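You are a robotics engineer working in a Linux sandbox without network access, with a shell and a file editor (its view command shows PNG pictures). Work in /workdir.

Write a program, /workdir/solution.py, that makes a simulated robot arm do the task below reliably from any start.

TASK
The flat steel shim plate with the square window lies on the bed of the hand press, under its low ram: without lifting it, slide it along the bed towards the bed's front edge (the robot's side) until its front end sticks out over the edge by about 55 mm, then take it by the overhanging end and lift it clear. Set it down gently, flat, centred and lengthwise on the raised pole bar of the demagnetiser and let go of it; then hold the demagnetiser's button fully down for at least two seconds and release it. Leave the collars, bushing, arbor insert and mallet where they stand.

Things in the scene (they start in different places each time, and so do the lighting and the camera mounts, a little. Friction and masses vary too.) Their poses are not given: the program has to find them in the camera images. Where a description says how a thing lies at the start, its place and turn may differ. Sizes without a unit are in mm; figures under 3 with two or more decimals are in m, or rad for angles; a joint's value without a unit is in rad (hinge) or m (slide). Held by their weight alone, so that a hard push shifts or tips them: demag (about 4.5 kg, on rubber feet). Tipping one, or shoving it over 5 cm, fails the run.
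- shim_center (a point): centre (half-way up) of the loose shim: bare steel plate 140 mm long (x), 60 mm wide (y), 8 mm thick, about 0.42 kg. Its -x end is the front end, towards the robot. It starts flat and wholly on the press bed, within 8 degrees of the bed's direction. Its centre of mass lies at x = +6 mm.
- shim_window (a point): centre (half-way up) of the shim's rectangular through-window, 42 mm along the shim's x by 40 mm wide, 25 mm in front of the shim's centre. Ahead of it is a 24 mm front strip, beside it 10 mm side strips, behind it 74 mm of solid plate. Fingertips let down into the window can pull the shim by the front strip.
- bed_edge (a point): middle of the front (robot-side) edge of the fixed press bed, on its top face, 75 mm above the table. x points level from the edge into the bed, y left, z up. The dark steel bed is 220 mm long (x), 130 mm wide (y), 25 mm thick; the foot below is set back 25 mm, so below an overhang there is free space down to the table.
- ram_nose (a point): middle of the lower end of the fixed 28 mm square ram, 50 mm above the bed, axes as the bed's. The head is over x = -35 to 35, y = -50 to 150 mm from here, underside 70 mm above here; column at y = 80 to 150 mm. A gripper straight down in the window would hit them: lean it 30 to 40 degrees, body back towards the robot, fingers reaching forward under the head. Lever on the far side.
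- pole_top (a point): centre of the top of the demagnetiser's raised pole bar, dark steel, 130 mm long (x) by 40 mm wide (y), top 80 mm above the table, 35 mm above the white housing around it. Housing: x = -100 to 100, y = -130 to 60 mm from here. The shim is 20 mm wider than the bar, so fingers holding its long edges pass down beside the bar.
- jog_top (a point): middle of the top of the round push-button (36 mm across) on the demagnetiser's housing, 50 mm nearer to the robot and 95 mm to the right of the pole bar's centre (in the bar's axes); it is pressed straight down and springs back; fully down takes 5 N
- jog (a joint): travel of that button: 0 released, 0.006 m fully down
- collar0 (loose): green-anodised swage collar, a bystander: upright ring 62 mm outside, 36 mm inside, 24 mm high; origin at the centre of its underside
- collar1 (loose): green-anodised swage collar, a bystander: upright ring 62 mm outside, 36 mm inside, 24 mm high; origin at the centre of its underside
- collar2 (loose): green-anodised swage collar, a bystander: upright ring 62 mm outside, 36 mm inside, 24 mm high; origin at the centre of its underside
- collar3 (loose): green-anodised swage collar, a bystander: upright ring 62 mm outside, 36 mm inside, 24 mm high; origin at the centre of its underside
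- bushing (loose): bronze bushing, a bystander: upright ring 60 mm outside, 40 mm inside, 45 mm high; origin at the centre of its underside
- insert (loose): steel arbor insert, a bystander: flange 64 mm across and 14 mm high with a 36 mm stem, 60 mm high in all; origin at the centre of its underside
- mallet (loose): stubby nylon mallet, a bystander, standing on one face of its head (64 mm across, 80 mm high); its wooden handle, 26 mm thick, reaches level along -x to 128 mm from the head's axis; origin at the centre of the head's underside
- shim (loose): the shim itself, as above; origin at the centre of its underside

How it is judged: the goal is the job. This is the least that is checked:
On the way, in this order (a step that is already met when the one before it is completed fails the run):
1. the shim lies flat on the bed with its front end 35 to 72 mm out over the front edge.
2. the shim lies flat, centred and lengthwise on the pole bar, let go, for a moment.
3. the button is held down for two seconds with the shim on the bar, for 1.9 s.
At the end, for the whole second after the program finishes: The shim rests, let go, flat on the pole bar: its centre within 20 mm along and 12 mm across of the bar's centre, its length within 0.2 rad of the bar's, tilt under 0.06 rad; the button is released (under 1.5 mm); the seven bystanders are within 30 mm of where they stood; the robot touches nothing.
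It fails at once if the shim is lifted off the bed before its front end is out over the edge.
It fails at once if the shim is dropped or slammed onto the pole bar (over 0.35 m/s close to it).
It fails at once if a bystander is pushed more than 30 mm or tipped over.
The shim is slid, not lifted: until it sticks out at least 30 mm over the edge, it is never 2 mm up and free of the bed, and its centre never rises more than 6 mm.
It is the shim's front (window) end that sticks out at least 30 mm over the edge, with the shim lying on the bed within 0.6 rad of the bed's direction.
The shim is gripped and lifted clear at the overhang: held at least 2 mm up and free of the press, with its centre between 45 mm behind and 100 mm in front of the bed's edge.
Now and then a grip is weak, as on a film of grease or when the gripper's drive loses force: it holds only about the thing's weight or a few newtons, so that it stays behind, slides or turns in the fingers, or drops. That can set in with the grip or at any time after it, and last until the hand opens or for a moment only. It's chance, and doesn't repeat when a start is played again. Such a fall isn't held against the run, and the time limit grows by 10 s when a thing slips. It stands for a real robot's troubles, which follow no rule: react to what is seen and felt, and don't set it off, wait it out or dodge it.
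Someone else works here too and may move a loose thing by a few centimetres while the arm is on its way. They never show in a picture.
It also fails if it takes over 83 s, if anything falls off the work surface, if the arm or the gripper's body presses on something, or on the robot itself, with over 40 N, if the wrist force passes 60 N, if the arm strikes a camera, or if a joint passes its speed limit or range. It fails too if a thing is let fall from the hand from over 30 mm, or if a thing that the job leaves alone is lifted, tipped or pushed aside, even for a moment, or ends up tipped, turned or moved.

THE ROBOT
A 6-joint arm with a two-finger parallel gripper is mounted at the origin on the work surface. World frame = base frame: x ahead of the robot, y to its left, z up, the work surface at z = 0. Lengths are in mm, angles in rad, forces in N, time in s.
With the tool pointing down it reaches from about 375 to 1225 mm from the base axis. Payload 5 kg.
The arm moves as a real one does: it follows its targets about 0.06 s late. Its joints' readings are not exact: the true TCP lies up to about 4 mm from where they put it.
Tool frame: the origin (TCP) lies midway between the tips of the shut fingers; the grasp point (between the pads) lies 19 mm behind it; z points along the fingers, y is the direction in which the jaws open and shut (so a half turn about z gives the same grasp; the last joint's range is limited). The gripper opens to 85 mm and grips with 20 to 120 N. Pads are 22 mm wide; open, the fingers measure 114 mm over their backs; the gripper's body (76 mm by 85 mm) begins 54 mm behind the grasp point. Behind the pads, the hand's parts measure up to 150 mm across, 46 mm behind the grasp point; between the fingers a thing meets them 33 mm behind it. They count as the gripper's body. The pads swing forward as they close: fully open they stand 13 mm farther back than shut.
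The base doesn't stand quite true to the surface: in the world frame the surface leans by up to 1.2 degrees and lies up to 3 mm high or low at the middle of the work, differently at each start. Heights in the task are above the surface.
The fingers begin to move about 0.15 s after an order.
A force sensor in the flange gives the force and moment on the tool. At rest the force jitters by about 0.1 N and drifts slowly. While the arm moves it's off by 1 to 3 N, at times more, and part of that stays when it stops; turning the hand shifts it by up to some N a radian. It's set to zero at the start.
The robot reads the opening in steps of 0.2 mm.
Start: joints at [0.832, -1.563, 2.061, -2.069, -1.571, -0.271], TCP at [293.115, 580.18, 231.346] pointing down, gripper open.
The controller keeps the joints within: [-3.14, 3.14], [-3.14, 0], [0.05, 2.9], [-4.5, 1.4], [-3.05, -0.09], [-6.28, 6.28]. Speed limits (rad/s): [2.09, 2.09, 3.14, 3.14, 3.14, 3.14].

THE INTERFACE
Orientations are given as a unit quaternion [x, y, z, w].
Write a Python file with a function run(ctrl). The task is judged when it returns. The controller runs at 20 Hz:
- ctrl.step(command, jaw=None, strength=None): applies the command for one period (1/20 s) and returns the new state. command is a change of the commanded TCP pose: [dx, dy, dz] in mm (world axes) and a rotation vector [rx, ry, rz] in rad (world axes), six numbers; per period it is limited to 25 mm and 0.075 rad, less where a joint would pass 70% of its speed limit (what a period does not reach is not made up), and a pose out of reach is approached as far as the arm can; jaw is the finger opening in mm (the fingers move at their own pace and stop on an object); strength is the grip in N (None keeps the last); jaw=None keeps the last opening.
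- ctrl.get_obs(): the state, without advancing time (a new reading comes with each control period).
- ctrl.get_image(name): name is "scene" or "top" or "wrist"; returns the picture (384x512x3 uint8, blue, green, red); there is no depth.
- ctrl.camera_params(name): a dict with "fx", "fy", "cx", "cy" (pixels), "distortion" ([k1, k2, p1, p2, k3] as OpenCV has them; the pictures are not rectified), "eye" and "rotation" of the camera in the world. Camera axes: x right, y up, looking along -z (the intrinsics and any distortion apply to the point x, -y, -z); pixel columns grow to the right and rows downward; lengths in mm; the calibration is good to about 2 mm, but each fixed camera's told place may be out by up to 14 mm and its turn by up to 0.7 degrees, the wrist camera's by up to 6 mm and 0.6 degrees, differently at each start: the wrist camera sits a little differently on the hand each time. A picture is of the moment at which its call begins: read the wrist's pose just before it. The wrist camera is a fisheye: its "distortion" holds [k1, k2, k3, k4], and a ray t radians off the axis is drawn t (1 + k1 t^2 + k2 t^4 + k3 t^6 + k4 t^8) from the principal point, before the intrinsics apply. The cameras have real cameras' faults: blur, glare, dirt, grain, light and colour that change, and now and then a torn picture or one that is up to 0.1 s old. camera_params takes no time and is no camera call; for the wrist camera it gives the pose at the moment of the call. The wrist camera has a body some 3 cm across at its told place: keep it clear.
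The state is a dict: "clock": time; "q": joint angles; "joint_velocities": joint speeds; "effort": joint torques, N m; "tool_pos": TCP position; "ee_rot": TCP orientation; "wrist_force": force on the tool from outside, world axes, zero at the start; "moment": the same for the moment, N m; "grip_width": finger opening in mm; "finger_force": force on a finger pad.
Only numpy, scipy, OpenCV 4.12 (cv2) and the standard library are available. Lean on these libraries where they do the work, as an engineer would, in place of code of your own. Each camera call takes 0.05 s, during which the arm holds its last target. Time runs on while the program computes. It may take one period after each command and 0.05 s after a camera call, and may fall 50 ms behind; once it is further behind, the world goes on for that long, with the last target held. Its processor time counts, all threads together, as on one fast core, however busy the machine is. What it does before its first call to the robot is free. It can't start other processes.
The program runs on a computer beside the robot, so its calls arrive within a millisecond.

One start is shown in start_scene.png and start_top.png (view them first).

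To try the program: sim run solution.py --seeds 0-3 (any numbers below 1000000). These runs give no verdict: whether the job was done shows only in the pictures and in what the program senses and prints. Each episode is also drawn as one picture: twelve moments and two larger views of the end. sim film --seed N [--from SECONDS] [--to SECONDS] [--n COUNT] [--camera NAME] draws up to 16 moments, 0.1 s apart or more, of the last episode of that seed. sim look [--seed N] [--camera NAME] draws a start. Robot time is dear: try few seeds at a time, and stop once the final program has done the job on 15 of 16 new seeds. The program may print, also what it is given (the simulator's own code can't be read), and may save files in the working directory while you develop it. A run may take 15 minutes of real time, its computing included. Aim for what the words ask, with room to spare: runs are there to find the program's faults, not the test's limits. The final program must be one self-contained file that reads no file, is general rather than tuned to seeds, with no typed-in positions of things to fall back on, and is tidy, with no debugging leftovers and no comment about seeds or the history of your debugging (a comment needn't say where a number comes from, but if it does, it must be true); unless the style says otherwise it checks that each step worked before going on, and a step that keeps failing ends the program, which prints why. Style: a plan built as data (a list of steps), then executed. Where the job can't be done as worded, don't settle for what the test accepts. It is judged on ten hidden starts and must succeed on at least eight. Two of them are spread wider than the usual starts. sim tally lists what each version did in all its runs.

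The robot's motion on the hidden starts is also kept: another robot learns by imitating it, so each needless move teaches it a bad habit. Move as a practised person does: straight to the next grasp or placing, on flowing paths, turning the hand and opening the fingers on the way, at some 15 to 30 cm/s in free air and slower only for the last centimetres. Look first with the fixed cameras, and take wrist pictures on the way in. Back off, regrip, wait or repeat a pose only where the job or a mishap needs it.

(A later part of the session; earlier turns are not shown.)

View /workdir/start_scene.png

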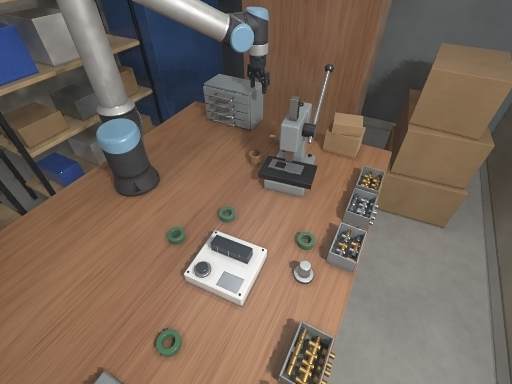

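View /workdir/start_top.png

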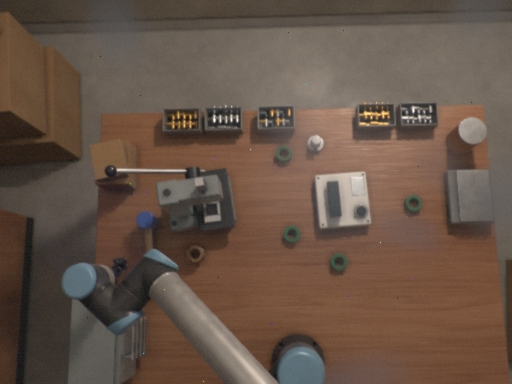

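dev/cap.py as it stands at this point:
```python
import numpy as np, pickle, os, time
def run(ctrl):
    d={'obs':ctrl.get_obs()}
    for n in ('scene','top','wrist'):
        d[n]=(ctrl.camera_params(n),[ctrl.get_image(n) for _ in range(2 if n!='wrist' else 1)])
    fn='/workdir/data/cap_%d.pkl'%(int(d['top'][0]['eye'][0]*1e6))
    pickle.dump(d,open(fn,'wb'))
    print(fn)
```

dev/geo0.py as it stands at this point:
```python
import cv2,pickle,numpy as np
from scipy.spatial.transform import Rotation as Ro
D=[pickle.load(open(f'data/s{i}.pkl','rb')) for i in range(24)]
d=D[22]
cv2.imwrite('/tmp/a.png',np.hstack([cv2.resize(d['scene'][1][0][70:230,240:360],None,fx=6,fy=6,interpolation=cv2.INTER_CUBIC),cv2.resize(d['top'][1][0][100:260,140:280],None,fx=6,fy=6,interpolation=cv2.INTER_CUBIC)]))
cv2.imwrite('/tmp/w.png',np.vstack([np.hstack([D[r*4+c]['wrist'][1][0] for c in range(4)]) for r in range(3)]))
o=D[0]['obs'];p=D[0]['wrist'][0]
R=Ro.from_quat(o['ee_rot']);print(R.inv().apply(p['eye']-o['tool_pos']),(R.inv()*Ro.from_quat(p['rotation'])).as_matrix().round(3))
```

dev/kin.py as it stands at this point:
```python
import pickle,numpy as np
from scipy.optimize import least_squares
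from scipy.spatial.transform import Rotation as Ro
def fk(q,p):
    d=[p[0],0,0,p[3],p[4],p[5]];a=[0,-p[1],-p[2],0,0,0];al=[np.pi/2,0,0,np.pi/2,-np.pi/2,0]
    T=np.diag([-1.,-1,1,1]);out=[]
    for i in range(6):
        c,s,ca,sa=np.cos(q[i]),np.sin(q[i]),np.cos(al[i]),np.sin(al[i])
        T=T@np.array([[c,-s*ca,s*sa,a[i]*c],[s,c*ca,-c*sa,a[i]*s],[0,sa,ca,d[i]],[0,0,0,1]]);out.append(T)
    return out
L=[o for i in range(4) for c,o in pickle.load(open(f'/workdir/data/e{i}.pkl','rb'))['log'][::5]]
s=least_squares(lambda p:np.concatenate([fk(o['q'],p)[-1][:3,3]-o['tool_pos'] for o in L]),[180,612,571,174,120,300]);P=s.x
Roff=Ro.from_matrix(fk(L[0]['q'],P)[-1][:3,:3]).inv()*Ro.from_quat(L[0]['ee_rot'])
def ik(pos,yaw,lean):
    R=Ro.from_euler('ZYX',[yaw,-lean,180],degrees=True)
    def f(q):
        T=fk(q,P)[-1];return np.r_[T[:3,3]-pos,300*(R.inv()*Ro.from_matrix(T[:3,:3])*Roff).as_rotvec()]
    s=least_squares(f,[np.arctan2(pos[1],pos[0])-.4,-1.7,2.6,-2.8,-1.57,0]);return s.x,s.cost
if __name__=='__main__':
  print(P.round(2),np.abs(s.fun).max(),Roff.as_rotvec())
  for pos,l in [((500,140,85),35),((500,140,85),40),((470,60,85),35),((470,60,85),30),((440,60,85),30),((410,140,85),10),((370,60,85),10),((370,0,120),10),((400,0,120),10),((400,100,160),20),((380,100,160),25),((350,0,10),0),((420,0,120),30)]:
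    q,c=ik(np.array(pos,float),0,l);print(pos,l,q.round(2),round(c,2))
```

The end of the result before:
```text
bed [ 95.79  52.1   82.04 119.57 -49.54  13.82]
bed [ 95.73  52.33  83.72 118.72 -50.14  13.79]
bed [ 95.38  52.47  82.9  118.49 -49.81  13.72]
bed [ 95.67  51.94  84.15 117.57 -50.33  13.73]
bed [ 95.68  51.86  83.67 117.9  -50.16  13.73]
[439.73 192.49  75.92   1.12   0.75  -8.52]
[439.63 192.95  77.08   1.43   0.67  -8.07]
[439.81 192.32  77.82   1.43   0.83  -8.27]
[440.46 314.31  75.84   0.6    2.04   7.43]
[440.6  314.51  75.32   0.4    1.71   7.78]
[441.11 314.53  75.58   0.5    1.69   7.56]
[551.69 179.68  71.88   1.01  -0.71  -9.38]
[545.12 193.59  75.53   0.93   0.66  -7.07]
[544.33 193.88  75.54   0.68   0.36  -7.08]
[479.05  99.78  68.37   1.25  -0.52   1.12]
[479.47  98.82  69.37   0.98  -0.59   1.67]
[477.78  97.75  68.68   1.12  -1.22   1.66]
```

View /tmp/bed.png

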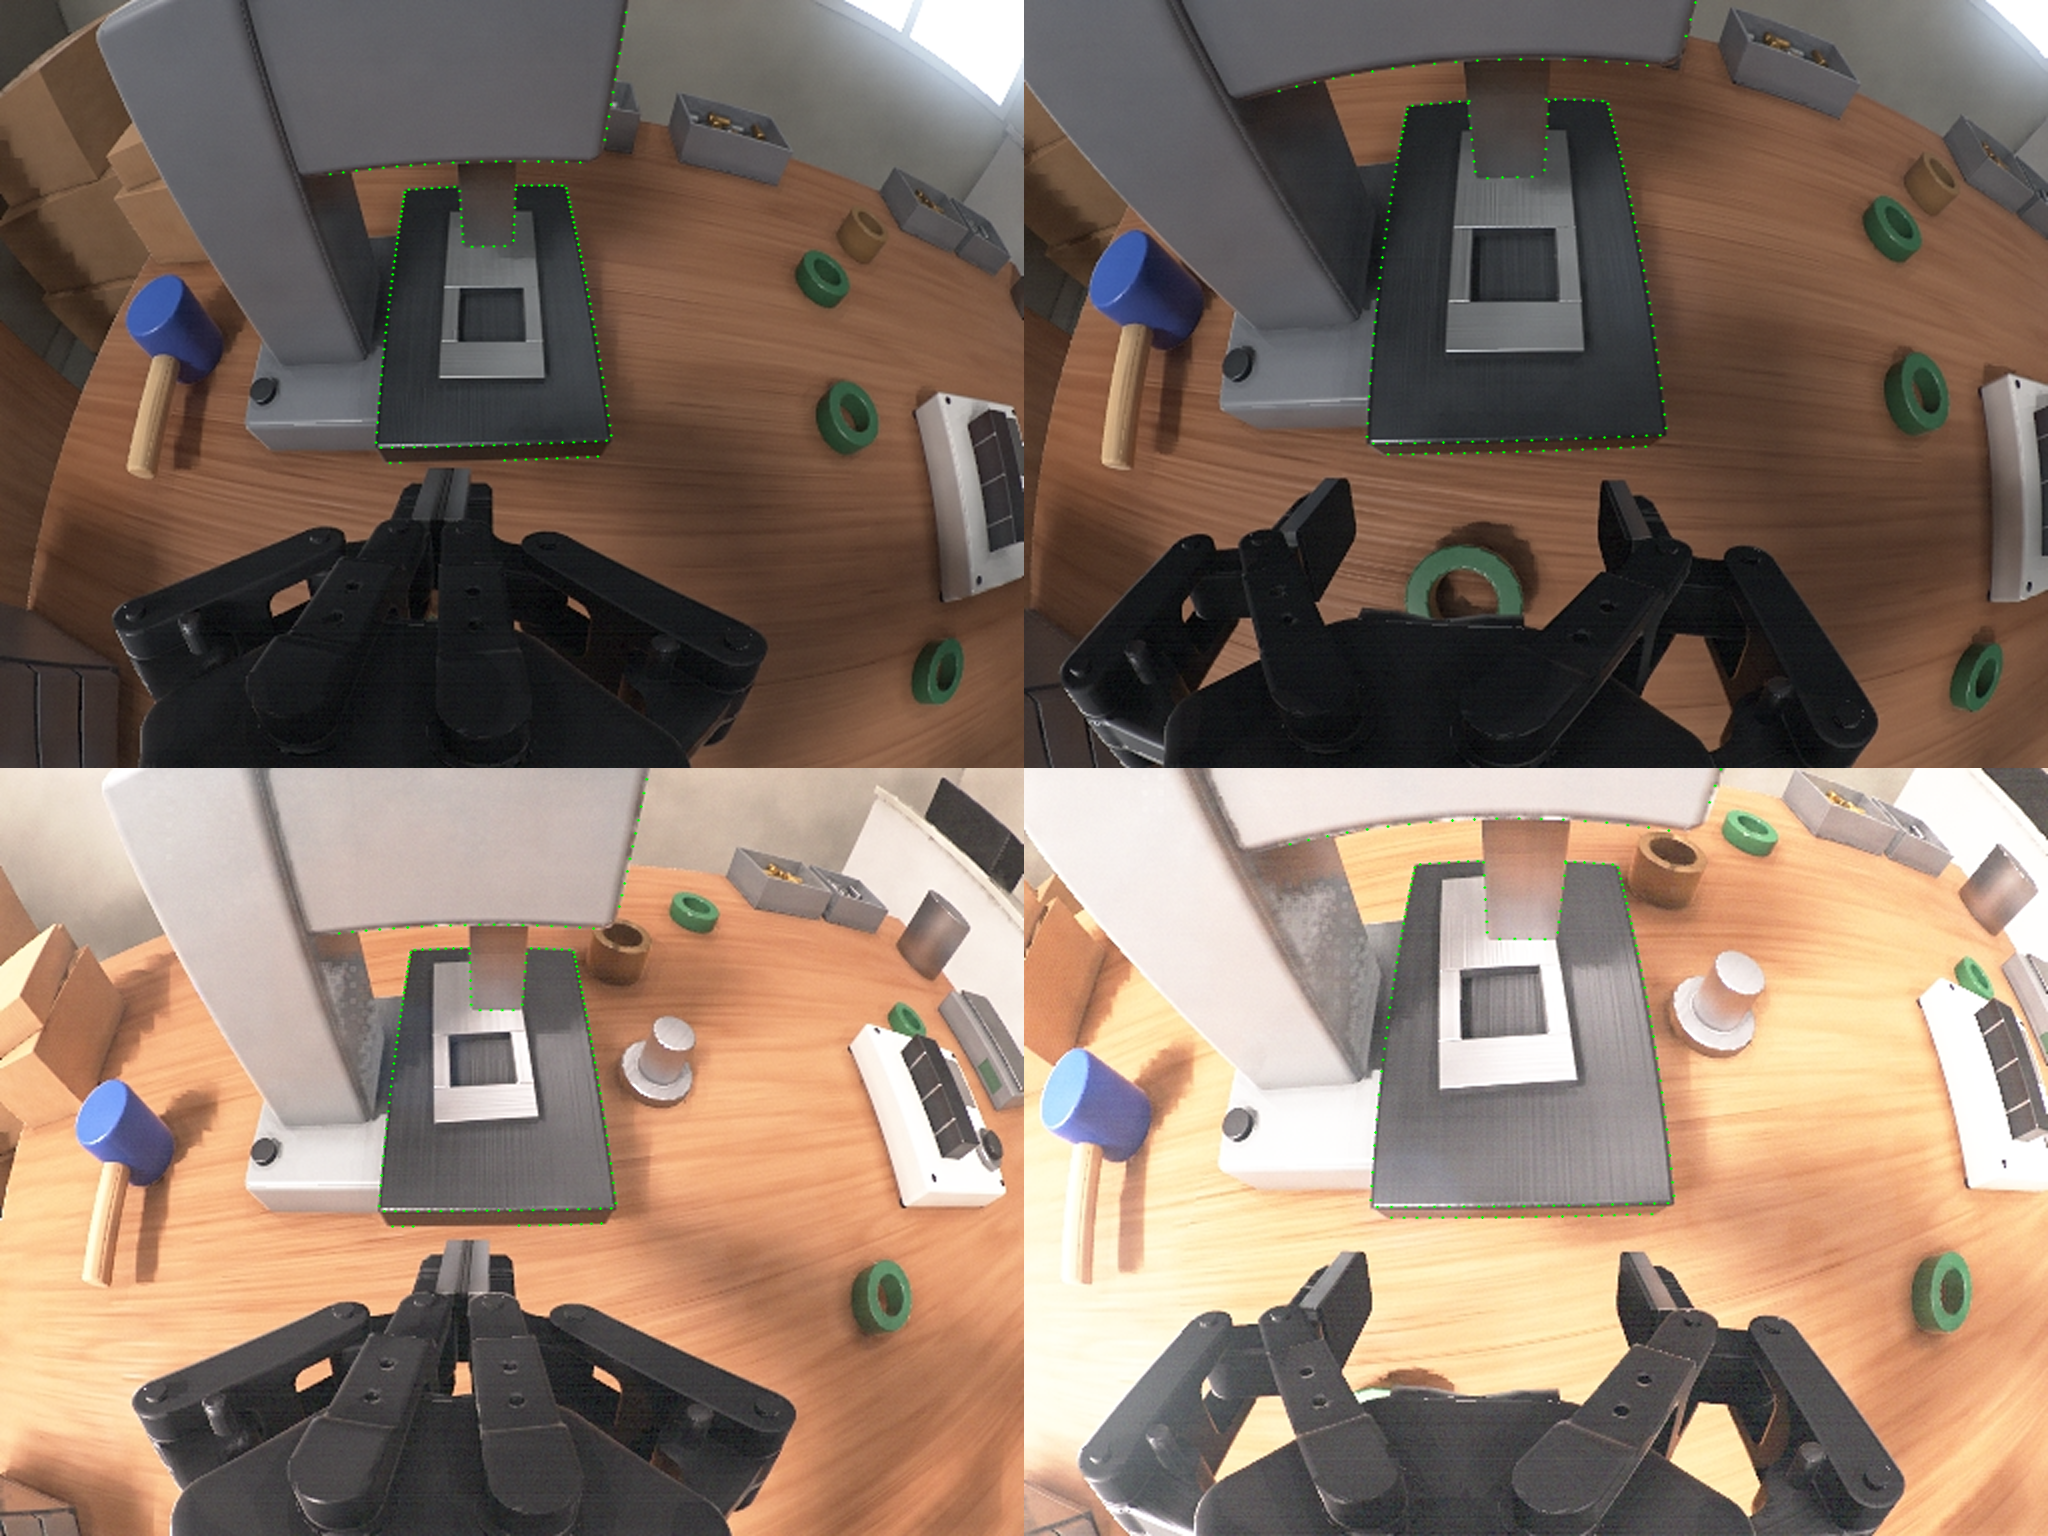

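```bash
cd /workdir; cat > solution.py <<'E'
"""Slide the shim off the press bed, lay it on the demagnetiser and hold the button.

Things are found by matching their edge models to the pictures: roughly with the fixed
cameras, then closely with the wrist camera on the way in. Heights are confirmed by touch.
The job itself is the list PLAN at the end of this file. Units: mm, rad, N, s.
"""
from collections import Counter, namedtuple

import cv2
import numpy as np
from scipy.ndimage import maximum_filter
from scipy.spatial.transform import Rotation

cv2.setNumThreads(1)


class Mishap(Exception):
    """A step did not work; the message says why."""


def require(condition, complaint):
    if not condition:
        raise Mishap(complaint)


# ---------------------------------------------------------------- geometry

class Pose:
    """A rigid frame. Calling it takes points from the frame to its parent."""

    def __init__(self, pos=(0, 0, 0), rot=np.eye(3)):
        self.pos, self.rot = np.array(pos, float), np.array(rot, float)

    @staticmethod
    def at(x=0.0, y=0.0, z=0.0, yaw=0.0, pitch=0.0, roll=0.0):
        return Pose((x, y, z), Rotation.from_euler("ZYX", (yaw, pitch, roll)).as_matrix())

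    def __call__(self, points):
        return np.asarray(points, float) @ self.rot.T + self.pos

    def __matmul__(self, other):
        return Pose(self(other.pos), self.rot @ other.rot)

    @property
    def inv(self):
        return Pose(-self.pos @ self.rot, self.rot.T)

    @property
    def angles(self):
        """Yaw, pitch and roll."""
        return Rotation.from_matrix(self.rot).as_euler("ZYX")

    def nudged(self, change):
        """The frame after a shift and a turn (rotation vector) in its own axes."""
        return self @ Pose(change[:3], cv2.Rodrigues(np.array(change[3:], float))[0])

    def raised(self, height):
        return Pose(self.pos + (0, 0, height), self.rot)


DOWN = Pose.at(roll=np.pi)


def hand(x, y, z, lean=0.0):
    """A tool pose with the fingers down, reaching forward (+x) by lean; camera on the +x side."""
    return Pose.at(x, y, z, pitch=-lean) @ DOWN


def pad_setback(width):
    """How far the fingertips stand behind the TCP at this opening."""
    return 13.3 * (max(width, 0) / 85) ** 2.5


# ---------------------------------------------------------------- edge models

def outline(corners):
    return list(zip(corners, corners[1:] + corners[:1]))


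def rectangle(x0, x1, y0, y1, z):
    return outline([(x0, y0, z), (x1, y0, z), (x1, y1, z), (x0, y1, z)])


def circle(x, y, z, radius):
    return outline([(x + radius * np.cos(a), y + radius * np.sin(a), z)
                    for a in np.arange(12) * np.pi / 6])


class Model:
    """Points along a thing's edges, and boxes (x0, x1, y0, y1, z0, z1) that can hide edges."""

    def __init__(self, lines, boxes, spacing):
        points, along = [], []
        for a, b in np.array(lines, float):
            length = np.linalg.norm(b - a)
            n = max(1, round(length / spacing))
            points.append(a + np.outer((np.arange(n) + 0.5) / n, b - a))
            along.append(np.tile((b - a) / length, (n, 1)))
        self.points, self.along = np.vstack(points), np.vstack(along)
        self.boxes = np.array(boxes, float).reshape(-1, 3, 2)


# Frames: the press at bed_edge, the demagnetiser at pole_top, the shim at the centre of its
# top face, the pads in the tool frame. Sizes the task does not give were measured in pictures.
BED_HEIGHT, POLE_HEIGHT, HOUSING_DEPTH = 75, 80, 35
HEAD_FRONT = 75
BUTTON, BUTTON_TRAVEL = (-50, -95, -15), 6
SHIM_END, SHIM_WIDTH, SHIM_THICKNESS, SHIM_BALANCE = 70, 60, 8, 6
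WINDOW_FRONT, WINDOW_BACK, WINDOW_SIDE = -46, -4, 20
PAD_HALF_WIDTH = 11

BED_LINES = rectangle(0, 220, -65, 65, 0) + rectangle(0, 220, -65, 65, -25)
PRESS_BOXES = [(0, 220, -65, 65, -25, 0), (79, 145, -48, 150, 122, 220),
               (97, 124, -13.5, 13.5, 51, 310), (75, 145, 80, 150, -50, 220)]
PRESS_FAR = Model(BED_LINES + rectangle(75, 145, -50, 150, 220) + rectangle(75, 145, -50, 80, 120),
                  PRESS_BOXES, 10)
PRESS = Model(BED_LINES + [((96.5, -12, 51), (96.5, 12, 51)), ((96.5, 14, 54), (96.5, 14, 96)),
                           ((96.5, -14, 54), (96.5, -14, 96)), ((79, -42, 122), (79, 72, 122))],
              PRESS_BOXES, 6)
DEMAG = Model(rectangle(-65, 65, -20, 20, 0) + rectangle(-65, 65, -20, 20, -35)
              + rectangle(-100, 100, -130, 60, -40) + rectangle(10, 80, -120, -70, -35)
              + circle(*BUTTON, 18),
              [(-65, 65, -20, 20, -35, 0), (-98, 98, -128, 58, -75, -40)], 8)
SHIM = Model(rectangle(-70, 70, -30, 30, 0) + rectangle(-46, -4, -20, 20, 0)
             + rectangle(-70, 70, -30, 30, -8) + rectangle(-46, -4, -20, 20, -8),
             [(-70, -45.8, -30, 30, -9, 0), (-4.2, 70, -30, 30, -9, 0),
              (-70, 70, 19.8, 30, -9, 0), (-70, 70, -30, -19.8, -9, 0)], 4)
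OPEN_PADS = Model([line for s in (1, -1) for line in (
    ((8.5, 43.7 * s, -15.5), (8.5, 49.2 * s, -15.5)), ((5, 42.7 * s, -14.5), (-8, 42.7 * s, -14.5)),
    ((-11.5, 42.7 * s, -19), (-11.5, 42.7 * s, -31)), ((9.5, 50.2 * s, -18), (9.5, 50.2 * s, -23)))],
    [], 1)


def hand_boxes(width):
    """The parts of the hand that stand in the wrist camera's view."""
    half, tip = width / 2, -pad_setback(width)
    finger = [(-12, 12, half + 0.5, half + 15, tip - 40, tip),
              (-17, 17, half - 3, half + 38, -66, tip - 36),
              (-20, 20, half / 2 - 5, half / 2 + 56, -95, -66)]
    other = [(x0, x1, -y1, -y0, z0, z1) for x0, x1, y0, y1, z0, z1 in finger]
    return np.array([(-18, 18, -45, 45, -130, -83)] + finger + other).reshape(-1, 3, 2)


# ---------------------------------------------------------------- vision

def hidden(eye, points, boxes):
    """Which of the points lie behind one of the boxes."""
    ray = (points - eye)[:, None, :] + 1e-9
    a, b = (boxes[:, :, 0] + 0.3 - eye) / ray, (boxes[:, :, 1] - 0.3 - eye) / ray
    enter, leave = np.minimum(a, b).max(2), np.maximum(a, b).min(2)
    return ((enter < leave) & (enter < 1) & (leave > 0)).any(1)


def edge_field(image):
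    """Cosine and sine of twice the edge direction at each pixel, faded out towards the grain."""
    gx, gy = cv2.Scharr(image, -1, 1, 0), cv2.Scharr(image, -1, 0, 1)
    xx, yy, xy = (cv2.transform(m, np.ones((1, 3))) for m in (gx * gx, gy * gy, gx * gy))
    scale = xx + yy + 6 * np.median((xx + yy)[::4, ::4]) + 20
    return (yy - xx) / scale, -2 * xy / scale


def sample(image, pixels):
    return cv2.remap(image, pixels.astype(np.float32), None, cv2.INTER_LINEAR,
                     borderMode=cv2.BORDER_REPLICATE)


class View:
    """One picture, with the camera that took it."""

    def __init__(self, ctrl, name):
        params = ctrl.camera_params(name)
        picture = ctrl.get_image(name)
        self.K = np.array([[params["fx"], 0, params["cx"]], [0, params["fy"], params["cy"]], [0, 0, 1]])
        self.distortion = np.array(params["distortion"], float)
        self.lens = cv2.fisheye if name == "wrist" else cv2
        self.pose = Pose(params["eye"], Rotation.from_quat(params["rotation"]).as_matrix() * (1, -1, -1))
        self.image = cv2.GaussianBlur(np.sqrt(picture.astype(np.float32) + 8), (0, 0), 0.7)
        self.field = edge_field(self.image)
        self.obstacles = []

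    def project(self, points):
        local = self.pose.inv(points).reshape(-1, 1, 3)
        return self.lens.projectPoints(local, np.zeros(3), np.zeros(3), self.K, self.distortion)[0][:, 0]

    def visible(self, model, pose):
        points = pose(model.points)
        pixels = self.project(points)
        seen = (self.pose.inv(points)[:, 2] > 10) & ((pixels > 3) & (pixels < (508, 380))).all(1)
        for frame, boxes in self.obstacles + [(pose, model.boxes)]:
            seen &= ~hidden(frame.inv(self.pose.pos), frame.inv(points), boxes)
        return seen

    def edges(self, model, pose):
        """The model's visible points, their pixels and their edges' directions in the picture."""
        seen = self.visible(model, pose)
        require(seen.sum() >= 20, "the thing is out of the camera's sight")
        points = model.points[seen]
        pixels = self.project(pose(points))
        tangents = self.project(pose(points + model.along[seen])) - pixels
        return points, pixels, tangents / (np.linalg.norm(tangents, axis=1, keepdims=True) + 1e-9)

    def support(self, model, pose, shifts=np.zeros((1, 2))):
        """How well the picture's edges bear the pose out, up to 1, for each shift in pixels."""
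        _, pixels, tangents = self.edges(model, pose)
        twice = 2 * np.arctan2(tangents[:, 1], tangents[:, 0])
        cos2, sin2 = (sample(f, pixels + shifts[:, None]) for f in self.field)
        return (cos2 * np.cos(twice) + sin2 * np.sin(twice)).mean(1)

    def rectified(self, frame, corner, size, cell):
        """The picture as it falls on a plane parallel to the frame's xy plane."""
        to = self.pose.inv @ frame
        to_ray = np.column_stack([to.rot[:, :2] * cell, to(corner)])
        maps = self.lens.initUndistortRectifyMap(self.K, self.distortion, np.linalg.inv(to_ray),
                                                 np.eye(3), size, cv2.CV_32FC1)
        return cv2.remap(self.image, *maps, cv2.INTER_LINEAR, borderMode=cv2.BORDER_REPLICATE)


class Search:
    """A grid of shifts (+-reach) and turns (+-turn) in a frame's xy plane."""

    def __init__(self, frame, reach, turn, cell, turn_step):
        self.frame, self.cell = frame, cell
        self.nx, self.ny = (int(r / cell) for r in reach)
        self.yaws = turn_step * np.arange(-int(turn / turn_step), int(turn / turn_step) + 1)

    def pose(self, index):
        k, row, col = index
        return self.frame @ Pose.at((col - self.nx) * self.cell, (row - self.ny) * self.cell, 0, self.yaws[k])

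    def scores(self, view, model):
        """Agreement of the model's level edges with the picture, for every pose of the grid."""
        level = view.visible(model, self.frame) & (np.abs(model.along[:, 2]) < 0.1)
        scores = np.zeros((len(self.yaws), 2 * self.ny + 1, 2 * self.nx + 1), np.float32)
        _, high, wide = scores.shape
        for z in np.unique(model.points[level, 2]):
            here = level & (model.points[:, 2] == z)
            spots = np.outer(np.exp(1j * self.yaws), model.points[here, :2] @ (1, 1j)) / self.cell
            cols, rows = np.rint(spots.real).astype(int), np.rint(spots.imag).astype(int)
            corner = ((cols.min() - self.nx) * self.cell, (rows.min() - self.ny) * self.cell, z)
            cols, rows = cols - cols.min(), rows - rows.min()
            cos2, sin2 = edge_field(view.rectified(self.frame, corner,
                                                   (cols.max() + wide, rows.max() + high), self.cell))
            headings = np.round(np.angle(model.along[here, :2] @ (1, 1j)) % np.pi, 3)
            for heading in np.unique(headings):
                for k, twice in enumerate(2 * (heading + self.yaws)):
                    match = cv2.addWeighted(cos2, np.cos(twice), sin2, np.sin(twice), 0)
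                    for col, row in zip(cols[k, headings == heading], rows[k, headings == heading]):
                        scores[k] += match[row:row + high, col:col + wide]
        return scores / max(level.sum(), 1)

    def best(self, view, model):
        scores = self.scores(view, model)
        return self.pose(np.unravel_index(scores.argmax(), scores.shape))


def nearest_edges(view, pixels, tangents, reach):
    """Normals of the edges, offsets along them to the picture's edges, and weights."""
    normals = tangents[:, ::-1] * (1, -1)
    across = np.arange(-reach - 1, reach + 1.01, 0.5)
    profile = sum(sample(view.image, (pixels + s * tangents)[:, None] + across[:, None] * normals[:, None])
                  for s in (-1.5, 0, 1.5)) / 3
    slope = np.linalg.norm(profile[:, 2:] - profile[:, :-2], axis=2)
    before, middle, after, across = slope[:, :-2], slope[:, 1:-1], slope[:, 2:], across[2:-2]
    peaks = middle * (middle > before) * (middle >= after)
    k = np.arange(len(pixels)), (peaks * np.exp(-0.5 * (across / reach) ** 2)).argmax(1)
    offsets = across[k[1]] + 0.25 * (before - after)[k] / np.minimum((before - 2 * middle + after)[k], -1e-3)
    return normals, offsets, peaks[k] ** 2 / (peaks[k] ** 2 + 0.3)


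def refine(view, model, guess, spread, reaches=(4, 3, 2)):
    """Pull a pose onto the picture's edges. spread: the guess's uncertainty on its six axes."""
    change = np.zeros(6)
    for reach in reaches:
        points, pixels, tangents = view.edges(model, guess.nudged(change * spread))
        normals, offsets, weights = nearest_edges(view, pixels, tangents, reach)
        jacobian = np.column_stack([
            ((view.project(guess.nudged((change + 0.01 * axis) * spread)(points)) - pixels) * normals).sum(1)
            for axis in np.eye(6)]) / 0.01
        step = np.zeros(6)
        for scale in np.geomspace(reach / 2, 0.7, 6):
            w = 0.5 * weights / (1 + ((jacobian @ step - offsets) / scale) ** 2) ** 1.5
            step = np.linalg.solve(jacobian.T @ (jacobian * w[:, None]) + np.eye(6),
                                   jacobian.T @ (w * offsets) - change)
        change += step
    return guess.nudged(change * spread)


def locate(view, model, guesses, reach, turn, spread, cell=2.0):
    """The best supported pose near one of the guesses, and its support."""
    found = [(guesses[0], 0.0)]
    for guess in guesses:
        try:
            pose = refine(view, model, Search(guess, reach, turn, cell, 0.035).best(view, model), spread)
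            found.append((pose, view.support(model, pose)[0]))
        except Mishap:
            continue
    return max(found, key=lambda candidate: candidate[1])


def locate_on_table(views, model, height):
    """A thing's rough pose in the arm's workspace: the place on which the fixed cameras agree."""
    search = Search(Pose((600, 0, height)), (330, 600), 0.75, 6, 0.07)
    maps = [search.scores(view, model) for view in views]
    slack = (3, 7, 7)
    agreement = sum(maximum_filter(scores, slack) for scores in maps) / len(maps)
    centre = np.unravel_index(agreement.argmax(), agreement.shape)
    near = tuple(slice(max(c - s // 2, 0), c + s // 2 + 1) for c, s in zip(centre, slack))
    poses = [search.pose(np.add(np.unravel_index(scores[near].argmax(), scores[near].shape),
                                [part.start for part in near])) for scores in maps]
    return (Pose.at(*np.mean([p.pos for p in poses], 0), np.mean([p.angles[0] for p in poses])),
            agreement.max())


def mount_correction(view, tool):
    """The wrist camera's mounting error, in the tool frame, from where the open pads appear."""
    shifts = np.mgrid[-20:21, -20:21].reshape(2, -1).T
    candidates = []
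    for depth in (-4, 0, 4):
        guess = tool @ Pose((0, 0, depth))
        shift = shifts[view.support(OPEN_PADS, guess, shifts).argmax()]
        per_pixel = view.pose.inv(guess(OPEN_PADS.points))[:, 2].mean() / view.K[0, 0]
        guess = Pose(view.pose.rot[:, :2] @ shift * per_pixel) @ guess
        pads = refine(view, OPEN_PADS, guess, (4, 4, 4, 0.003, 0.003, 0.015))
        candidates.append((pads.inv @ tool, view.support(OPEN_PADS, pads)[0]))
    correction, support = max(candidates, key=lambda candidate: candidate[1])
    return correction if support > 0.5 and np.linalg.norm(correction.pos) < 11 else Pose()


# ---------------------------------------------------------------- motion

PERIOD = 0.05
CRUISE, CAREFUL, CREEP = 280, 110, 15
TURN_RATE = 0.9
FORCE_LIMIT = 35


class Arm:
    """Moves the hand along smooth strokes. Strokes that overlap in time add up, so corners
    are rounded and a corrected goal bends the path instead of starting a new one."""

    def __init__(self, ctrl):
        self.ctrl = ctrl
        self.state = ctrl.get_obs()
        self.sent = self.coordinates(self.tool)
        self.pending = np.zeros((0, 6))
        self.jaw = self.strength = None
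        self.forces = [self.state["wrist_force"]]

    @staticmethod
    def coordinates(pose):
        return np.r_[pose.pos, (pose @ DOWN).angles]

    @property
    def tool(self):
        return Pose(self.state["tool_pos"], Rotation.from_quat(self.state["ee_rot"]).as_matrix())

    @property
    def goal(self):
        return Pose.at(*(self.sent + self.pending.sum(0))) @ DOWN

    @property
    def width(self):
        return self.state["grip_width"]

    def force(self, periods=1):
        return np.median(self.forces[-periods:], 0)

    def glide(self, pose, speed=CRUISE, ramp=8):
        """Start a stroke from the present goal to this pose; it speeds up over ramp periods."""
        change = self.coordinates(pose) - self.coordinates(self.goal)
        duration = max(np.linalg.norm(change[:3]) / speed, np.linalg.norm(change[3:]) / TURN_RATE)
        shares = np.convolve(np.ones(int(duration / PERIOD) + 1), np.hanning(ramp + 2)[1:-1])
        stroke = np.outer(shares / shares.sum(), change)
        self.pending = np.pad(self.pending, ((0, max(len(stroke) - len(self.pending), 0)), (0, 0)))
        self.pending[:len(stroke)] += stroke

    def tick(self):
        change = self.pending[0] if len(self.pending) else np.zeros(6)
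        before, after = (Rotation.from_euler("ZYX", c[3:]) for c in (self.sent, self.sent + change))
        self.sent, self.pending = self.sent + change, self.pending[1:]
        self.state = self.ctrl.step(np.r_[change[:3], (after * before.inv()).as_rotvec()],
                                    jaw=self.jaw, strength=self.strength)
        self.forces.append(self.state["wrist_force"])

    def run(self, left=0, until=None):
        """Move until only left periods of the strokes remain. True if until() cut that short."""
        while len(self.pending) > left:
            self.tick()
            if np.linalg.norm(self.force()) > FORCE_LIMIT:
                self.rebound()
                raise Mishap("the hand ran into something")
            if until and until():
                return True
        return False

    def wait(self, seconds, until=None):
        """Let the strokes go on, or hold still, for this long or until the condition holds."""
        for _ in range(round(seconds / PERIOD)):
            if until and until():
                return True
            self.tick()
        return False

    def stop(self):
        self.pending = self.pending[:0]

    def brake(self):
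        """Come to rest quickly but without a jolt."""
        self.pending = self.pending[:3] * np.array([[0.7], [0.4], [0.15]])[:len(self.pending)]
        self.wait(4 * PERIOD)

    def rebound(self):
        """Give way to a force that has grown too large."""
        give = 3 * self.force() / np.linalg.norm(self.force())
        self.pending = np.r_[self.tool.pos + give - self.sent[:3], 0, 0, 0][None]
        self.wait(3 * PERIOD)

    def feel_down(self, depth, threshold):
        """Creep on below the present goal until the hand is pushed back. True if it was."""
        self.glide(self.goal.raised(-depth), CREEP, 3)
        touched = self.run(until=lambda: self.force()[2] - np.median(self.forces[-12:-2], 0)[2] > threshold)
        self.stop()
        return touched


# ---------------------------------------------------------------- what the robot knows

GOOD_FIT = 0.4
RESTING = (3, 3, 1.5, 0.005, 0.005, 0.03)
STANDING = (5, 5, 5, 0.01, 0.01, 0.03)


class Job:
    """The arm and the latest poses of the press (bed), the demagnetiser (pole) and the shim."""

    def __init__(self, ctrl):
        self.ctrl, self.arm = ctrl, Arm(ctrl)
        self.mount = Pose()
        self.bed = self.pole = self.shim = None
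        self.grip = None

    def look(self):
        """A wrist picture; its tool attribute is the hand's pose at that moment."""
        self.arm.state = self.ctrl.get_obs()
        view = View(self.ctrl, "wrist")
        view.tool = self.arm.tool
        view.pose = view.tool @ self.mount @ view.tool.inv @ view.pose
        view.obstacles = [(view.tool, hand_boxes(self.arm.width))]
        return view

    def see(self, *finders):
        """Apply the finders to one wrist picture, and to further ones if that was spoilt."""
        for looks_left in (2, 1, 0):
            view = self.look()
            try:
                for finder in finders:
                    finder(view)
                return
            except Mishap:
                if not looks_left:
                    raise
                self.arm.tick()

    def find_bed(self, view):
        bed, support = locate(view, PRESS, [self.bed.raised(z) for z in (-6, 0, 6)], (45, 45), 0.11,
                              STANDING, 3)
        require(support > GOOD_FIT, "the press is not recognised in the wrist picture")
        self.bed = bed

    def track_bed(self, view):
        """Correct the press's pose a little, the shim being where it was last seen."""
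        view.obstacles.append((self.shim, SHIM.boxes))
        bed, support = locate(view, PRESS, [self.bed], (8, 8), 0, (3, 3, 1.5, 0.005, 0.005, 0.01))
        view.obstacles.pop()
        if support > GOOD_FIT:
            self.bed = bed

    def find_shim_on_bed(self, view):
        """Look for the shim where it is expected, or failing that anywhere on the bed."""
        view.obstacles.append((self.bed, PRESS.boxes))
        shim, support = None, 0
        if self.shim:
            x, y, _ = self.bed.inv(self.shim.pos)
            guess = self.bed @ Pose.at(x, y, SHIM_THICKNESS, (self.bed.inv @ self.shim).angles[0])
            shim, support = locate(view, SHIM, [guess], (15, 15), 0.15, RESTING, 1.5)
        if support < 0.6:
            anywhere = locate(view, SHIM, [self.bed @ Pose((80, 0, SHIM_THICKNESS))], (90, 50), 0.45, RESTING)
            shim, support = max((shim, support), anywhere, key=lambda candidate: candidate[1])
        require(support > GOOD_FIT, "the shim is not to be seen on the bed")
        self.shim = shim

    def find_pole(self, view, heights=(0,)):
        if self.grip:
            view.obstacles.append((view.tool @ self.grip, SHIM.boxes))
        pole, support = locate(view, DEMAG, [self.pole.raised(z) for z in heights], (70, 70), 0.25,
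                               STANDING, 3)
        if self.grip:
            view.obstacles.pop()
        require(support > GOOD_FIT, "the demagnetiser is not recognised in the wrist picture")
        self.pole = pole

    def check_hold(self, view):
        """See that the shim still sits in the fingers as it did."""
        require(self.arm.width > SHIM_WIDTH - 6, "the shim has dropped out of the fingers")
        shim = refine(view, SHIM, view.tool @ self.grip, (2, 2, 2, 0.02, 0.03, 0.02))
        slip = self.grip.inv @ view.tool.inv @ shim
        require(view.support(SHIM, shim)[0] > GOOD_FIT and np.linalg.norm(slip.pos) < 6
                and abs(slip.angles[1]) < 0.06, "the shim has slipped in the fingers")

    @property
    def overhang(self):
        return -self.bed.inv(self.shim((-SHIM_END, 0, 0)))[0]


# ---------------------------------------------------------------- the steps

OVERHANG = 55
GRIP_LEAN = 0.17
CAMERA_X, CAMERA_Z, CAMERA_ROOM = 65.5, -142.6, 30
JAW_CLEAR, FIRM, LOOSE = 78, 110, 20
CARRY_HEIGHT = 28


def lean_under_head(x):
    """The least lean, from 30 degrees, that keeps the wrist camera off the head, the TCP being at x."""
    leans = np.radians(np.arange(30, 56))
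    clear = x + CAMERA_X * np.cos(leans) + CAMERA_Z * np.sin(leans) < HEAD_FRONT - CAMERA_ROOM
    require(clear.any(), "the window is too far under the press's head")
    return leans[clear.argmax()]


def on_heel(x, y, z, lean):
    """The tool pose that puts the shut fingers' lowest, robot-side corner at this point."""
    return hand(x, y, z, lean) @ Pose((PAD_HALF_WIDTH, 0, 0))


def pose_in_window(job):
    """The tool pose with the fingertips standing on the bed inside the window."""
    x, y, _ = job.bed.inv(job.shim((WINDOW_FRONT + 14, 0, 0)))
    return job.bed @ on_heel(x, y, 0, lean_under_head(x + 8))


def survey(job):
    job.mount = mount_correction(View(job.ctrl, "wrist"), job.arm.tool)
    views = [View(job.ctrl, name) for name in ("top", "scene")]
    job.bed, support = locate_on_table(views, PRESS_FAR, BED_HEIGHT)
    require(support > 0.33, "the fixed cameras do not show the press")
    job.pole, support = locate_on_table(views, DEMAG, POLE_HEIGHT)
    require(support > 0.33, "the fixed cameras do not show the demagnetiser")


def approach_press(job):
    arm = job.arm
    arm.jaw = 0
    arm.glide(job.bed @ hand(-35, 0, 85, 0.45), ramp=10)
    arm.run(left=4)
    job.see(job.find_bed, job.find_shim_on_bed)


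def hook_window(job):
    arm = job.arm
    arm.glide(pose_in_window(job) @ Pose((0, 0, -32)), 200)
    arm.run(left=2)
    job.see(job.find_shim_on_bed)
    arm.glide(pose_in_window(job).raised(3), CAREFUL, 7)
    arm.run(left=3)
    require(arm.feel_down(10, 3), "the fingertips do not find the bed")
    job.see(job.find_shim_on_bed)
    x, y, z = job.shim.inv(arm.tool((-PAD_HALF_WIDTH, 0, 0)))
    require(WINDOW_FRONT < x < WINDOW_BACK and abs(y) < WINDOW_SIDE - 7 and z < -3.5,
            "the fingertips are not down in the window")


def slide_out(job):
    """Pull on the window's front wall, the hand rising towards upright as it leaves the head."""
    arm = job.arm
    _, y, floor = job.bed.inv(arm.tool((-PAD_HALF_WIDTH, 0, 0)))
    wall = SHIM_END + WINDOW_FRONT - OVERHANG
    arm.glide(arm.goal.raised(2), CAREFUL, 3)
    arm.glide(job.bed @ on_heel(wall + 1, y, floor + 2, GRIP_LEAN), CAREFUL)
    arm.run()
    job.shim = job.bed @ Pose((SHIM_END - OVERHANG, y, SHIM_THICKNESS))
    job.see(job.find_shim_on_bed, job.track_bed)
    if 25 < job.overhang < OVERHANG - 6:
        arm.glide(Pose(job.bed.rot[:, 0] * (job.overhang - OVERHANG)) @ arm.goal, CAREFUL, 6)
        arm.run()
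        job.see(job.find_shim_on_bed, job.track_bed)
    require(abs(job.overhang - OVERHANG) < 12, f"the shim sticks out by {job.overhang:.0f} mm")


def close_on_shim(job):
    """Close the fingers on the shim's long edges, which centres it between them."""
    arm = job.arm
    arm.jaw, arm.strength = 0, FIRM
    arm.wait(1.2, until=lambda: arm.state["finger_force"] > 0.6 * FIRM or arm.width < SHIM_WIDTH - 6)
    require(abs(arm.width - SHIM_WIDTH) < 5, "the fingers have not closed on the shim's edges")
    job.grip = arm.tool.inv @ job.shim
    job.grip.pos[1] = 0


def grip_overhang(job):
    arm = job.arm
    x = -SHIM_END + job.overhang - 22
    grasp = job.shim @ hand(x, 0, -SHIM_THICKNESS / 2, GRIP_LEAN) @ Pose((0, 0, 20))
    arm.glide(job.shim @ hand(x, 0, 8, GRIP_LEAN), CAREFUL, 6)
    arm.wait(2 * PERIOD)
    arm.jaw = JAW_CLEAR
    arm.wait(1, until=lambda: arm.width > SHIM_WIDTH - 14)
    arm.glide(grasp, CAREFUL)
    before = arm.force(4)
    require(not arm.run(left=2, until=lambda: arm.force()[2] - before[2] > 8), "a finger has landed on the shim")
    close_on_shim(job)


def lift_clear(job):
    arm = job.arm
    arm.glide(arm.goal.raised(CARRY_HEIGHT), CAREFUL, 7)
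    arm.run(left=3)
    job.see(job.check_hold)


def over_pole(job, height):
    """The tool pose that holds the shim centred over the bar, its underside at this height."""
    return job.pole @ Pose((0, 0, SHIM_THICKNESS + height)) @ job.grip.inv


def carry(job):
    arm = job.arm
    start, end = job.bed.inv(arm.goal.pos), job.bed.inv(over_pole(job, CARRY_HEIGHT).pos)
    if start[1] > -110 > end[1]:
        side = start + (end - start) * (start[1] + 110) / (start[1] - end[1])
        side[0] = min(side[0], 5)
        arm.glide(Pose(job.bed(side), arm.goal.rot))
        arm.run(left=7)
    arm.glide(over_pole(job, CARRY_HEIGHT))
    arm.run(left=7)
    job.see(job.check_hold, lambda view: job.find_pole(view, (-5, 5)))
    arm.glide(over_pole(job, 18), 200)
    arm.run(left=3)
    job.see(job.check_hold, job.find_pole)


def set_down(job):
    arm = job.arm
    arm.glide(over_pole(job, 3), 60, 6)
    arm.run(left=3)
    require(arm.feel_down(12, 3), "the shim does not meet the bar")
    job.shim = arm.tool @ job.grip


def let_go(job):
    arm = job.arm
    arm.jaw, job.grip = JAW_CLEAR, None
    arm.wait(1, until=lambda: arm.width > SHIM_WIDTH + 5)
    arm.glide(arm.goal.raised(38), 150, 7)
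    arm.run(left=3)
    job.see(lambda view: check_on_pole(job, view))


def check_on_pole(job, view):
    shim, support = locate(view, SHIM, [job.pole @ Pose((0, 0, SHIM_THICKNESS))], (30, 25), 0.3,
                           (3, 3, 3, 0.02, 0.02, 0.03))
    require(support > GOOD_FIT, "the shim is not to be seen on the bar")
    job.shim = shim
    view.obstacles.append((shim, SHIM.boxes))
    job.find_pole(view)
    placed = job.pole.inv @ shim
    require((np.abs(placed.pos[:2]) < (12, 7)).all() and (np.abs(placed.angles) < 0.1).all(),
            "the shim does not lie centred on the bar")


def hold_button(job):
    arm = job.arm
    x, y, z = BUTTON
    arm.jaw = 0
    arm.glide(job.pole @ hand(x, y, 28), 200)
    arm.run(left=6)
    arm.glide(job.pole @ hand(x, y, z + 3), CAREFUL)
    arm.run(left=2)
    free = arm.force(6)[2]
    arm.glide(arm.goal.raised(-BUTTON_TRAVEL - 10), CREEP, 3)
    require(arm.run(until=lambda: arm.force()[2] - free > 8), "the fingertips do not find the button")
    arm.stop()
    arm.wait(2.5)


def withdraw(job):
    arm = job.arm
    arm.glide(arm.goal.raised(45), 150)
    arm.run()
    job.see(lambda view: check_on_pole(job, view))


def nothing(job):
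    return None


Step = namedtuple("Step", "name action mend")
PLAN = [
    Step("survey", survey, nothing),
    Step("approach the press", approach_press, nothing),
    Step("hook the window", hook_window, nothing),
    Step("slide the shim out", slide_out, nothing),
    Step("grip the overhang", grip_overhang, nothing),
    Step("lift clear", lift_clear, nothing),
    Step("carry", carry, nothing),
    Step("set down", set_down, nothing),
    Step("let go", let_go, nothing),
    Step("hold the button", hold_button, nothing),
    Step("withdraw", withdraw, nothing),
]


def run(ctrl):
    job = Job(ctrl)
    for step in PLAN:
        try:
            step.action(job)
        except Mishap as mishap:
            job.arm.brake()
            job.arm.wait(1)
            print(f"{step.name}: {mishap}")
            return
E
cat > dev/wrap.py <<'E'
import pickle, numpy as np
G={}
exec(compile(open('/workdir/solution.py').read(),'solution.py','exec'),G)
class Rec:
    def __init__(s,c): s.c=c;s.log=[];s.pics=[];s.fits=[];s.ev=[]
    def step(s,cmd,jaw=None,strength=None):
        o=s.c.step(cmd,jaw=jaw,strength=strength);s.log.append((np.array(cmd),jaw,strength,o));return o
    def get_obs(s): return s.c.get_obs()
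    def camera_params(s,n): return s.c.camera_params(n)
    def get_image(s,n):
        p=s.c.camera_params(n);o=s.c.get_obs();im=s.c.get_image(n);s.pics.append((n,p,o,im));return im
def instrument(r):
    sup=G['View'].support; names={id(v):k for k,v in G.items() if isinstance(v,G['Model'])}
    def support(self,model,pose,*a):
        q=sup(self,model,pose,*a)
        if not a: r.fits.append((self.idx,names.get(id(model)),pose.pos,pose.rot,float(q[0]),self.pose.pos,self.pose.rot))
        return q
    G['View'].support=support
    ini=G['View'].__init__
    def init(self,*a): ini(self,*a);self.idx=len(r.pics)-1
    G['View'].__init__=init
    def wrap(st):
        def act(job):
            r.ev.append((st.name,r.get_obs()['clock']));r.job=job
            out=st.action(job)
            if st.name.startswith('slide'): print('overhang %.1f'%job.overhang)
            if st.name=='withdraw':
                p=job.pole.inv@job.shim;print('placed',p.pos.round(1),p.angles.round(3))
            return out
        return st._replace(action=act)
    G['PLAN'][:]=[wrap(s) for s in G['PLAN']]
def run(ctrl,R=Rec):
    r=R(ctrl);instrument(r)
    try: G['run'](r)
    finally:
        fn='/workdir/data/cap_%d.pkl'%int(ctrl.camera_params('top')['eye'][0]*1e6)
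        pickle.dump(dict(log=r.log,pics=r.pics,fits=r.fits,ev=r.ev),open(fn,'wb'));print(fn)
E
cat > dev/off.py <<'E'
import sys,pickle,time; sys.path.insert(0,'/workdir')
from solution import *
np.set_printoptions(precision=2,suppress=True,linewidth=220)
class Fake:
    def __init__(s,pic): s.p=pic
    def camera_params(s,n): return s.p[1]
    def get_image(s,n): return s.p[3]
    def get_obs(s): return s.p[2]
def show(p): return np.r_[p.pos,np.degrees(p.angles)]
def draw(img, view, model, pose, col=(0,255,0), f=1):
    try: px=view.edges(model,pose)[1]
    except Mishap: return
    for u in px: cv2.circle(img, tuple(np.rint(((u+.5)*f-.5)*8).astype(int)), 6, col, -1, cv2.LINE_AA, 3)
E
cat > dev/t5.py <<'E'
from off import *
A=[]
for i in range(24):
    d=pickle.load(open(f'data/s{i}.pkl','rb'));t=time.process_time()
    F=lambda n:Fake((n,d[n][0],d['obs'],d[n][1][0]))
    m=mount_correction(View(F('wrist'),'wrist'),Arm(F('wrist')).tool);A.append(show(m))
    vs=[View(F(n),n) for n in('top','scene')]
    b,q=locate_on_table(vs,PRESS_FAR,75);p,r=locate_on_table(vs,DEMAG,80)
    print(i,show(m)[:4],show(b)[[0,1,3]],round(q,2),show(p)[[0,1,3]],round(r,2),round(time.process_time()-t,2))
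print(np.mean(A,0))
for i in range(4):
    d=pickle.load(open(f'data/e{i}.pkl','rb'));j=Job(Fake(d['pics'][0]));j.mount=mount_correction(View(j.ctrl,'wrist'),j.arm.tool)
    for k in range(3,13):
        j.ctrl=Fake(d['pics'][k]);t=time.process_time();v=j.look()
        if k<8:
            j.bed=Pose(*d['bed']);j.shim=None;j.find_bed(v);j.find_shim_on_bed(v);print(k,show(j.bed),v.support(PRESS,j.bed),show(j.bed.inv@j.shim),v.support(SHIM,j.shim),round(time.process_time()-t,2))
        else:
            j.pole=Pose(*d['dm']);j.find_pole(v,(-5,5));print(k,show(j.pole),v.support(DEMAG,j.pole),round(time.process_time()-t,2))
E
python3 dev/t5.py
```

```text
0 [ 3.4  -1.31  0.84  0.43] [438.   201.    -8.02] 0.47 [ 483.   -276.    -12.03] 0.74 0.69
1 [ 2.52  4.57 -0.31  0.35] [444.   321.     8.02] 0.57 [ 441. -153.    0.] 0.8 0.71
2 [ 4.52 -0.41 -2.23 -0.33] [552.   204.    -8.02] 0.59 [ 615.   -222.     -8.02] 0.78 0.67
3 [-0.25  0.33  1.47  0.16] [480.    84.     2.01] 0.61 [ 513. -165.    0.] 0.76 0.67
4 [-0.98  0.51 -5.74  0.39] [507.   291.    -8.02] 0.61 [ 654. -192.    0.] 0.75 0.67
5 [-3.98 -0.87 -3.91 -0.07] [525.   177.    -4.01] 0.58 [474.   -99.    -6.02] 0.74 0.68
6 [ 0.46 -1.32  2.99  0.29] [435.   141.    -2.01] 0.52 [ 453.   -300.      8.02] 0.67 0.66
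7 [0.31 2.2  0.13 0.24] [492.   285.    -4.01] 0.57 [ 540.   -255.     -4.01] 0.78 0.66
8 [ 1.74  2.56 -0.37 -0.32] [501.   240.     4.01] 0.6 [ 567.   -282.     -4.01] 0.71 0.69
9 [ 0.31 -1.86  0.15  0.04] [465.   255.     4.01] 0.56 [ 582.   -279.    -12.03] 0.68 0.67
10 [ 3.5   4.32 -3.96  0.33] [486.   273.    -8.02] 0.57 [612.   -75.    -4.01] 0.76 0.56
11 [ 4.83 -1.24 -3.29 -0.27] [462.   264.    -8.02] 0.58 [ 450. -120.    0.] 0.56 0.63
12 [-1.84  0.96  2.55 -0.03] [405.   360.    -6.02] 0.54 [ 561. -129.    0.] 0.71 0.65
13 [ 0.44 -2.49  1.15 -0.09] [495.   267.    -4.01] 0.55 [ 495.   -147.      8.02] 0.72 0.69
14 [ 2.59 -0.83 -0.18  0.07] [468.    93.     8.02] 0.58 [ 609.   -261.     -8.02] 0.77 0.7
15 [-0.99  5.93  2.6   0.05] [546.   219.    -8.02] 0.57 [510.   -75.     8.02] 0.78 0.7
16 [ 3.34  1.49  1.52 -0.15] [576.   213.    -4.01] 0.57 [ 573.   -147.      4.01] 0.75 0.68
17 [-3.34  1.56  2.34 -0.2 ] [543.   240.    -2.01] 0.61 [ 633.   -282.      2.01] 0.76 0.67
18 [ 3.59 -0.4   2.78 -0.11] [429.   315.    -8.02] 0.53 [ 504.   -273.      4.01] 0.75 0.69
19 [ 1.59  3.52 -1.21 -0.45] [558.   267.    -8.02] 0.6 [ 528. -240.    0.] 0.72 0.59
20 [-0.09  0.26  1.11  0.2 ] [453.  87.   0.] 0.61 [ 516.   -207.     -4.01] 0.74 0.52
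21 [-1.6   0.3  -0.14 -0.01] [570.   207.    -8.02] 0.51 [ 462.   -306.      4.01] 0.76 0.53
22 [ 2.32 -0.24 -3.07  0.13] [528.   198.     2.01] 0.58 [ 495.   -273.    -12.03] 0.74 0.39
23 [ 1.51 -0.12  3.63 -0.3 ] [519.   198.    -8.02] 0.59 [ 474.   -189.     -4.01] 0.77 0.4
[ 1.    0.73 -0.05  0.02 -0.   -0.  ]
3 [438.76 191.73  73.78  -9.44   0.47  -0.24] [0.64] [121.52  12.12   8.68   4.75  -0.06  -0.02] [0.83] 0.12
4 [439.2  192.78  74.96  -8.83   0.51   0.39] [0.76] [121.38  11.46   8.98   4.18  -0.07   0.01] [0.86] 0.11
5 [439.31 193.22  76.02  -8.26   0.45   0.88] [0.82] [121.88   9.84   8.27   3.39  -0.05   0.01] [0.85] 0.11
6 [438.5  192.6   77.06  -8.2    0.41   1.08] [0.8] [122.61   9.92   8.12   3.45  -0.04   0.  ] [0.94] 0.09
7 [439.03 192.46  78.82  -8.36   1.13   1.22] [0.85] [121.46   9.94   7.82   3.53  -0.1    0.02] [0.94] 0.11
8 [ 483.33 -277.37   74.31  -11.64   -0.01    0.31] [0.61] 0.07
9 [ 485.27 -274.57   75.93  -12.05   -0.14    0.03] [0.69] 0.07
10 [ 485.4  -275.36   78.39  -11.81    0.13    0.92] [0.86] 0.07
11 [ 485.67 -276.38   77.52  -11.44   -0.11    1.17] [0.85] 0.06
12 [ 486.59 -276.12   80.41  -12.01    0.29    0.68] [0.75] 0.07
3 [441.99 307.3   72.13   6.4    0.32   0.18] [0.63] [106.37  -2.77   8.56  -1.27  -0.    -0.03] [0.8] 0.11
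4 [439.67 314.37  74.84   7.54   1.3    0.03] [0.74] [106.43  -2.01   7.93  -1.51   0.01  -0.02] [0.81] 0.12
5 [440.27 314.51  73.59   7.74   0.87   0.3 ] [0.82] [107.21  -1.79   7.08  -1.43   0.05   0.01] [0.95] 0.12
6 [444.27 314.66  73.19   7.83   0.42   0.43] [0.7] [103.57  -1.69   7.32  -1.45   0.07   0.01] [0.95] 0.09
7 [440.36 314.39  74.27   7.57   1.09   0.42] [0.79] [107.26  -1.8    7.41  -1.3   -0.02  -0.  ] [0.96] 0.11
8 [ 441.   -165.93   77.15    0.47    0.44   -0.37] [0.72] 0.07
9 [ 442.4  -163.08   78.15    0.4     0.31   -0.34] [0.7] 0.07
10 [ 442.41 -169.74   81.16    0.32    0.66   -0.23] [0.83] 0.07
11 [ 443.45 -164.46   81.03    0.67    0.56    0.34] [0.94] 0.07
12 [ 444.11 -164.66   82.76    0.48    0.76    0.67] [0.8] 0.07
3 [545.14 191.12  71.28  -8.18   0.05  -0.12] [0.52] [116.29   9.32   8.33  -5.64  -0.09   0.  ] [0.75] 0.12
4 [550.95 179.95  71.41  -9.69  -0.32   0.18] [0.6] [116.1    7.12   8.77  -5.49  -0.06  -0.  ] [0.75] 0.11
5 [545.11 193.23  72.59  -7.03   0.16   0.44] [0.73] [115.28   5.76   9.16  -6.72  -0.04   0.02] [0.87] 0.11
6 [545.21 193.36  73.08  -6.93  -0.38   0.56] [0.79] [115.05   5.76   8.59  -6.86   0.03   0.02] [0.94] 0.09
7 [543.57 193.76  74.53  -7.07   0.2    0.56] [0.72] [116.36   5.58   8.76  -6.7   -0.    -0.01] [0.88] 0.11
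8 [ 604.47 -222.13   74.07   -8.55   -0.39   -0.18] [0.78] 0.07
9 [ 608.16 -239.65   73.52   -8.96   -0.28   -0.39] [0.81] 0.07
10 [ 622.44 -229.93   75.43   -8.43    0.      0.43] [0.87] 0.08
11 [ 622.55 -230.62   75.13   -8.16   -0.11    0.75] [0.93] 0.06
12 [ 623.45 -230.98   76.22   -8.15    0.07    1.  ] [0.84] 0.07
3 [481.64  72.37  64.21  -2.4   -0.2    0.25] [0.45] [101.01   1.03   8.03  -4.41  -0.02  -0.02] [0.73] 0.12
4 [478.05 100.14  68.58   1.07  -0.42   0.45] [0.65] [100.12  -2.3    8.33  -6.97  -0.07  -0.02] [0.8] 0.11
5 [478.73  99.06  68.86   1.45  -0.47   0.53] [0.78] [99.56 -1.13  9.28 -5.   -0.05  0.02] [0.87] 0.12
6 [479.12  97.86  68.67   1.7   -0.85   0.47] [0.81] [98.88 -1.08  9.42 -5.27 -0.   -0.01] [0.87] 0.09
7 [476.55  98.44  71.19   1.43  -0.51   0.59] [0.75] [101.23  -1.59   8.12  -5.07  -0.04  -0.01] [0.84] 0.11
8 [ 494.47 -137.5    73.06   -0.26   -0.43    0.14] [0.82] 0.07
9 [ 494.01 -130.15   75.61   -0.09   -0.25    0.36] [0.8] 0.07
10 [ 493.82 -131.21   76.1     0.18   -0.38    0.65] [0.89] 0.07
11 [ 494.   -131.44   76.33    0.26   -0.4     0.64] [0.89] 0.07
12 [ 494.5  -132.14   79.37    0.13   -0.31    0.53] [0.76] 0.07
```

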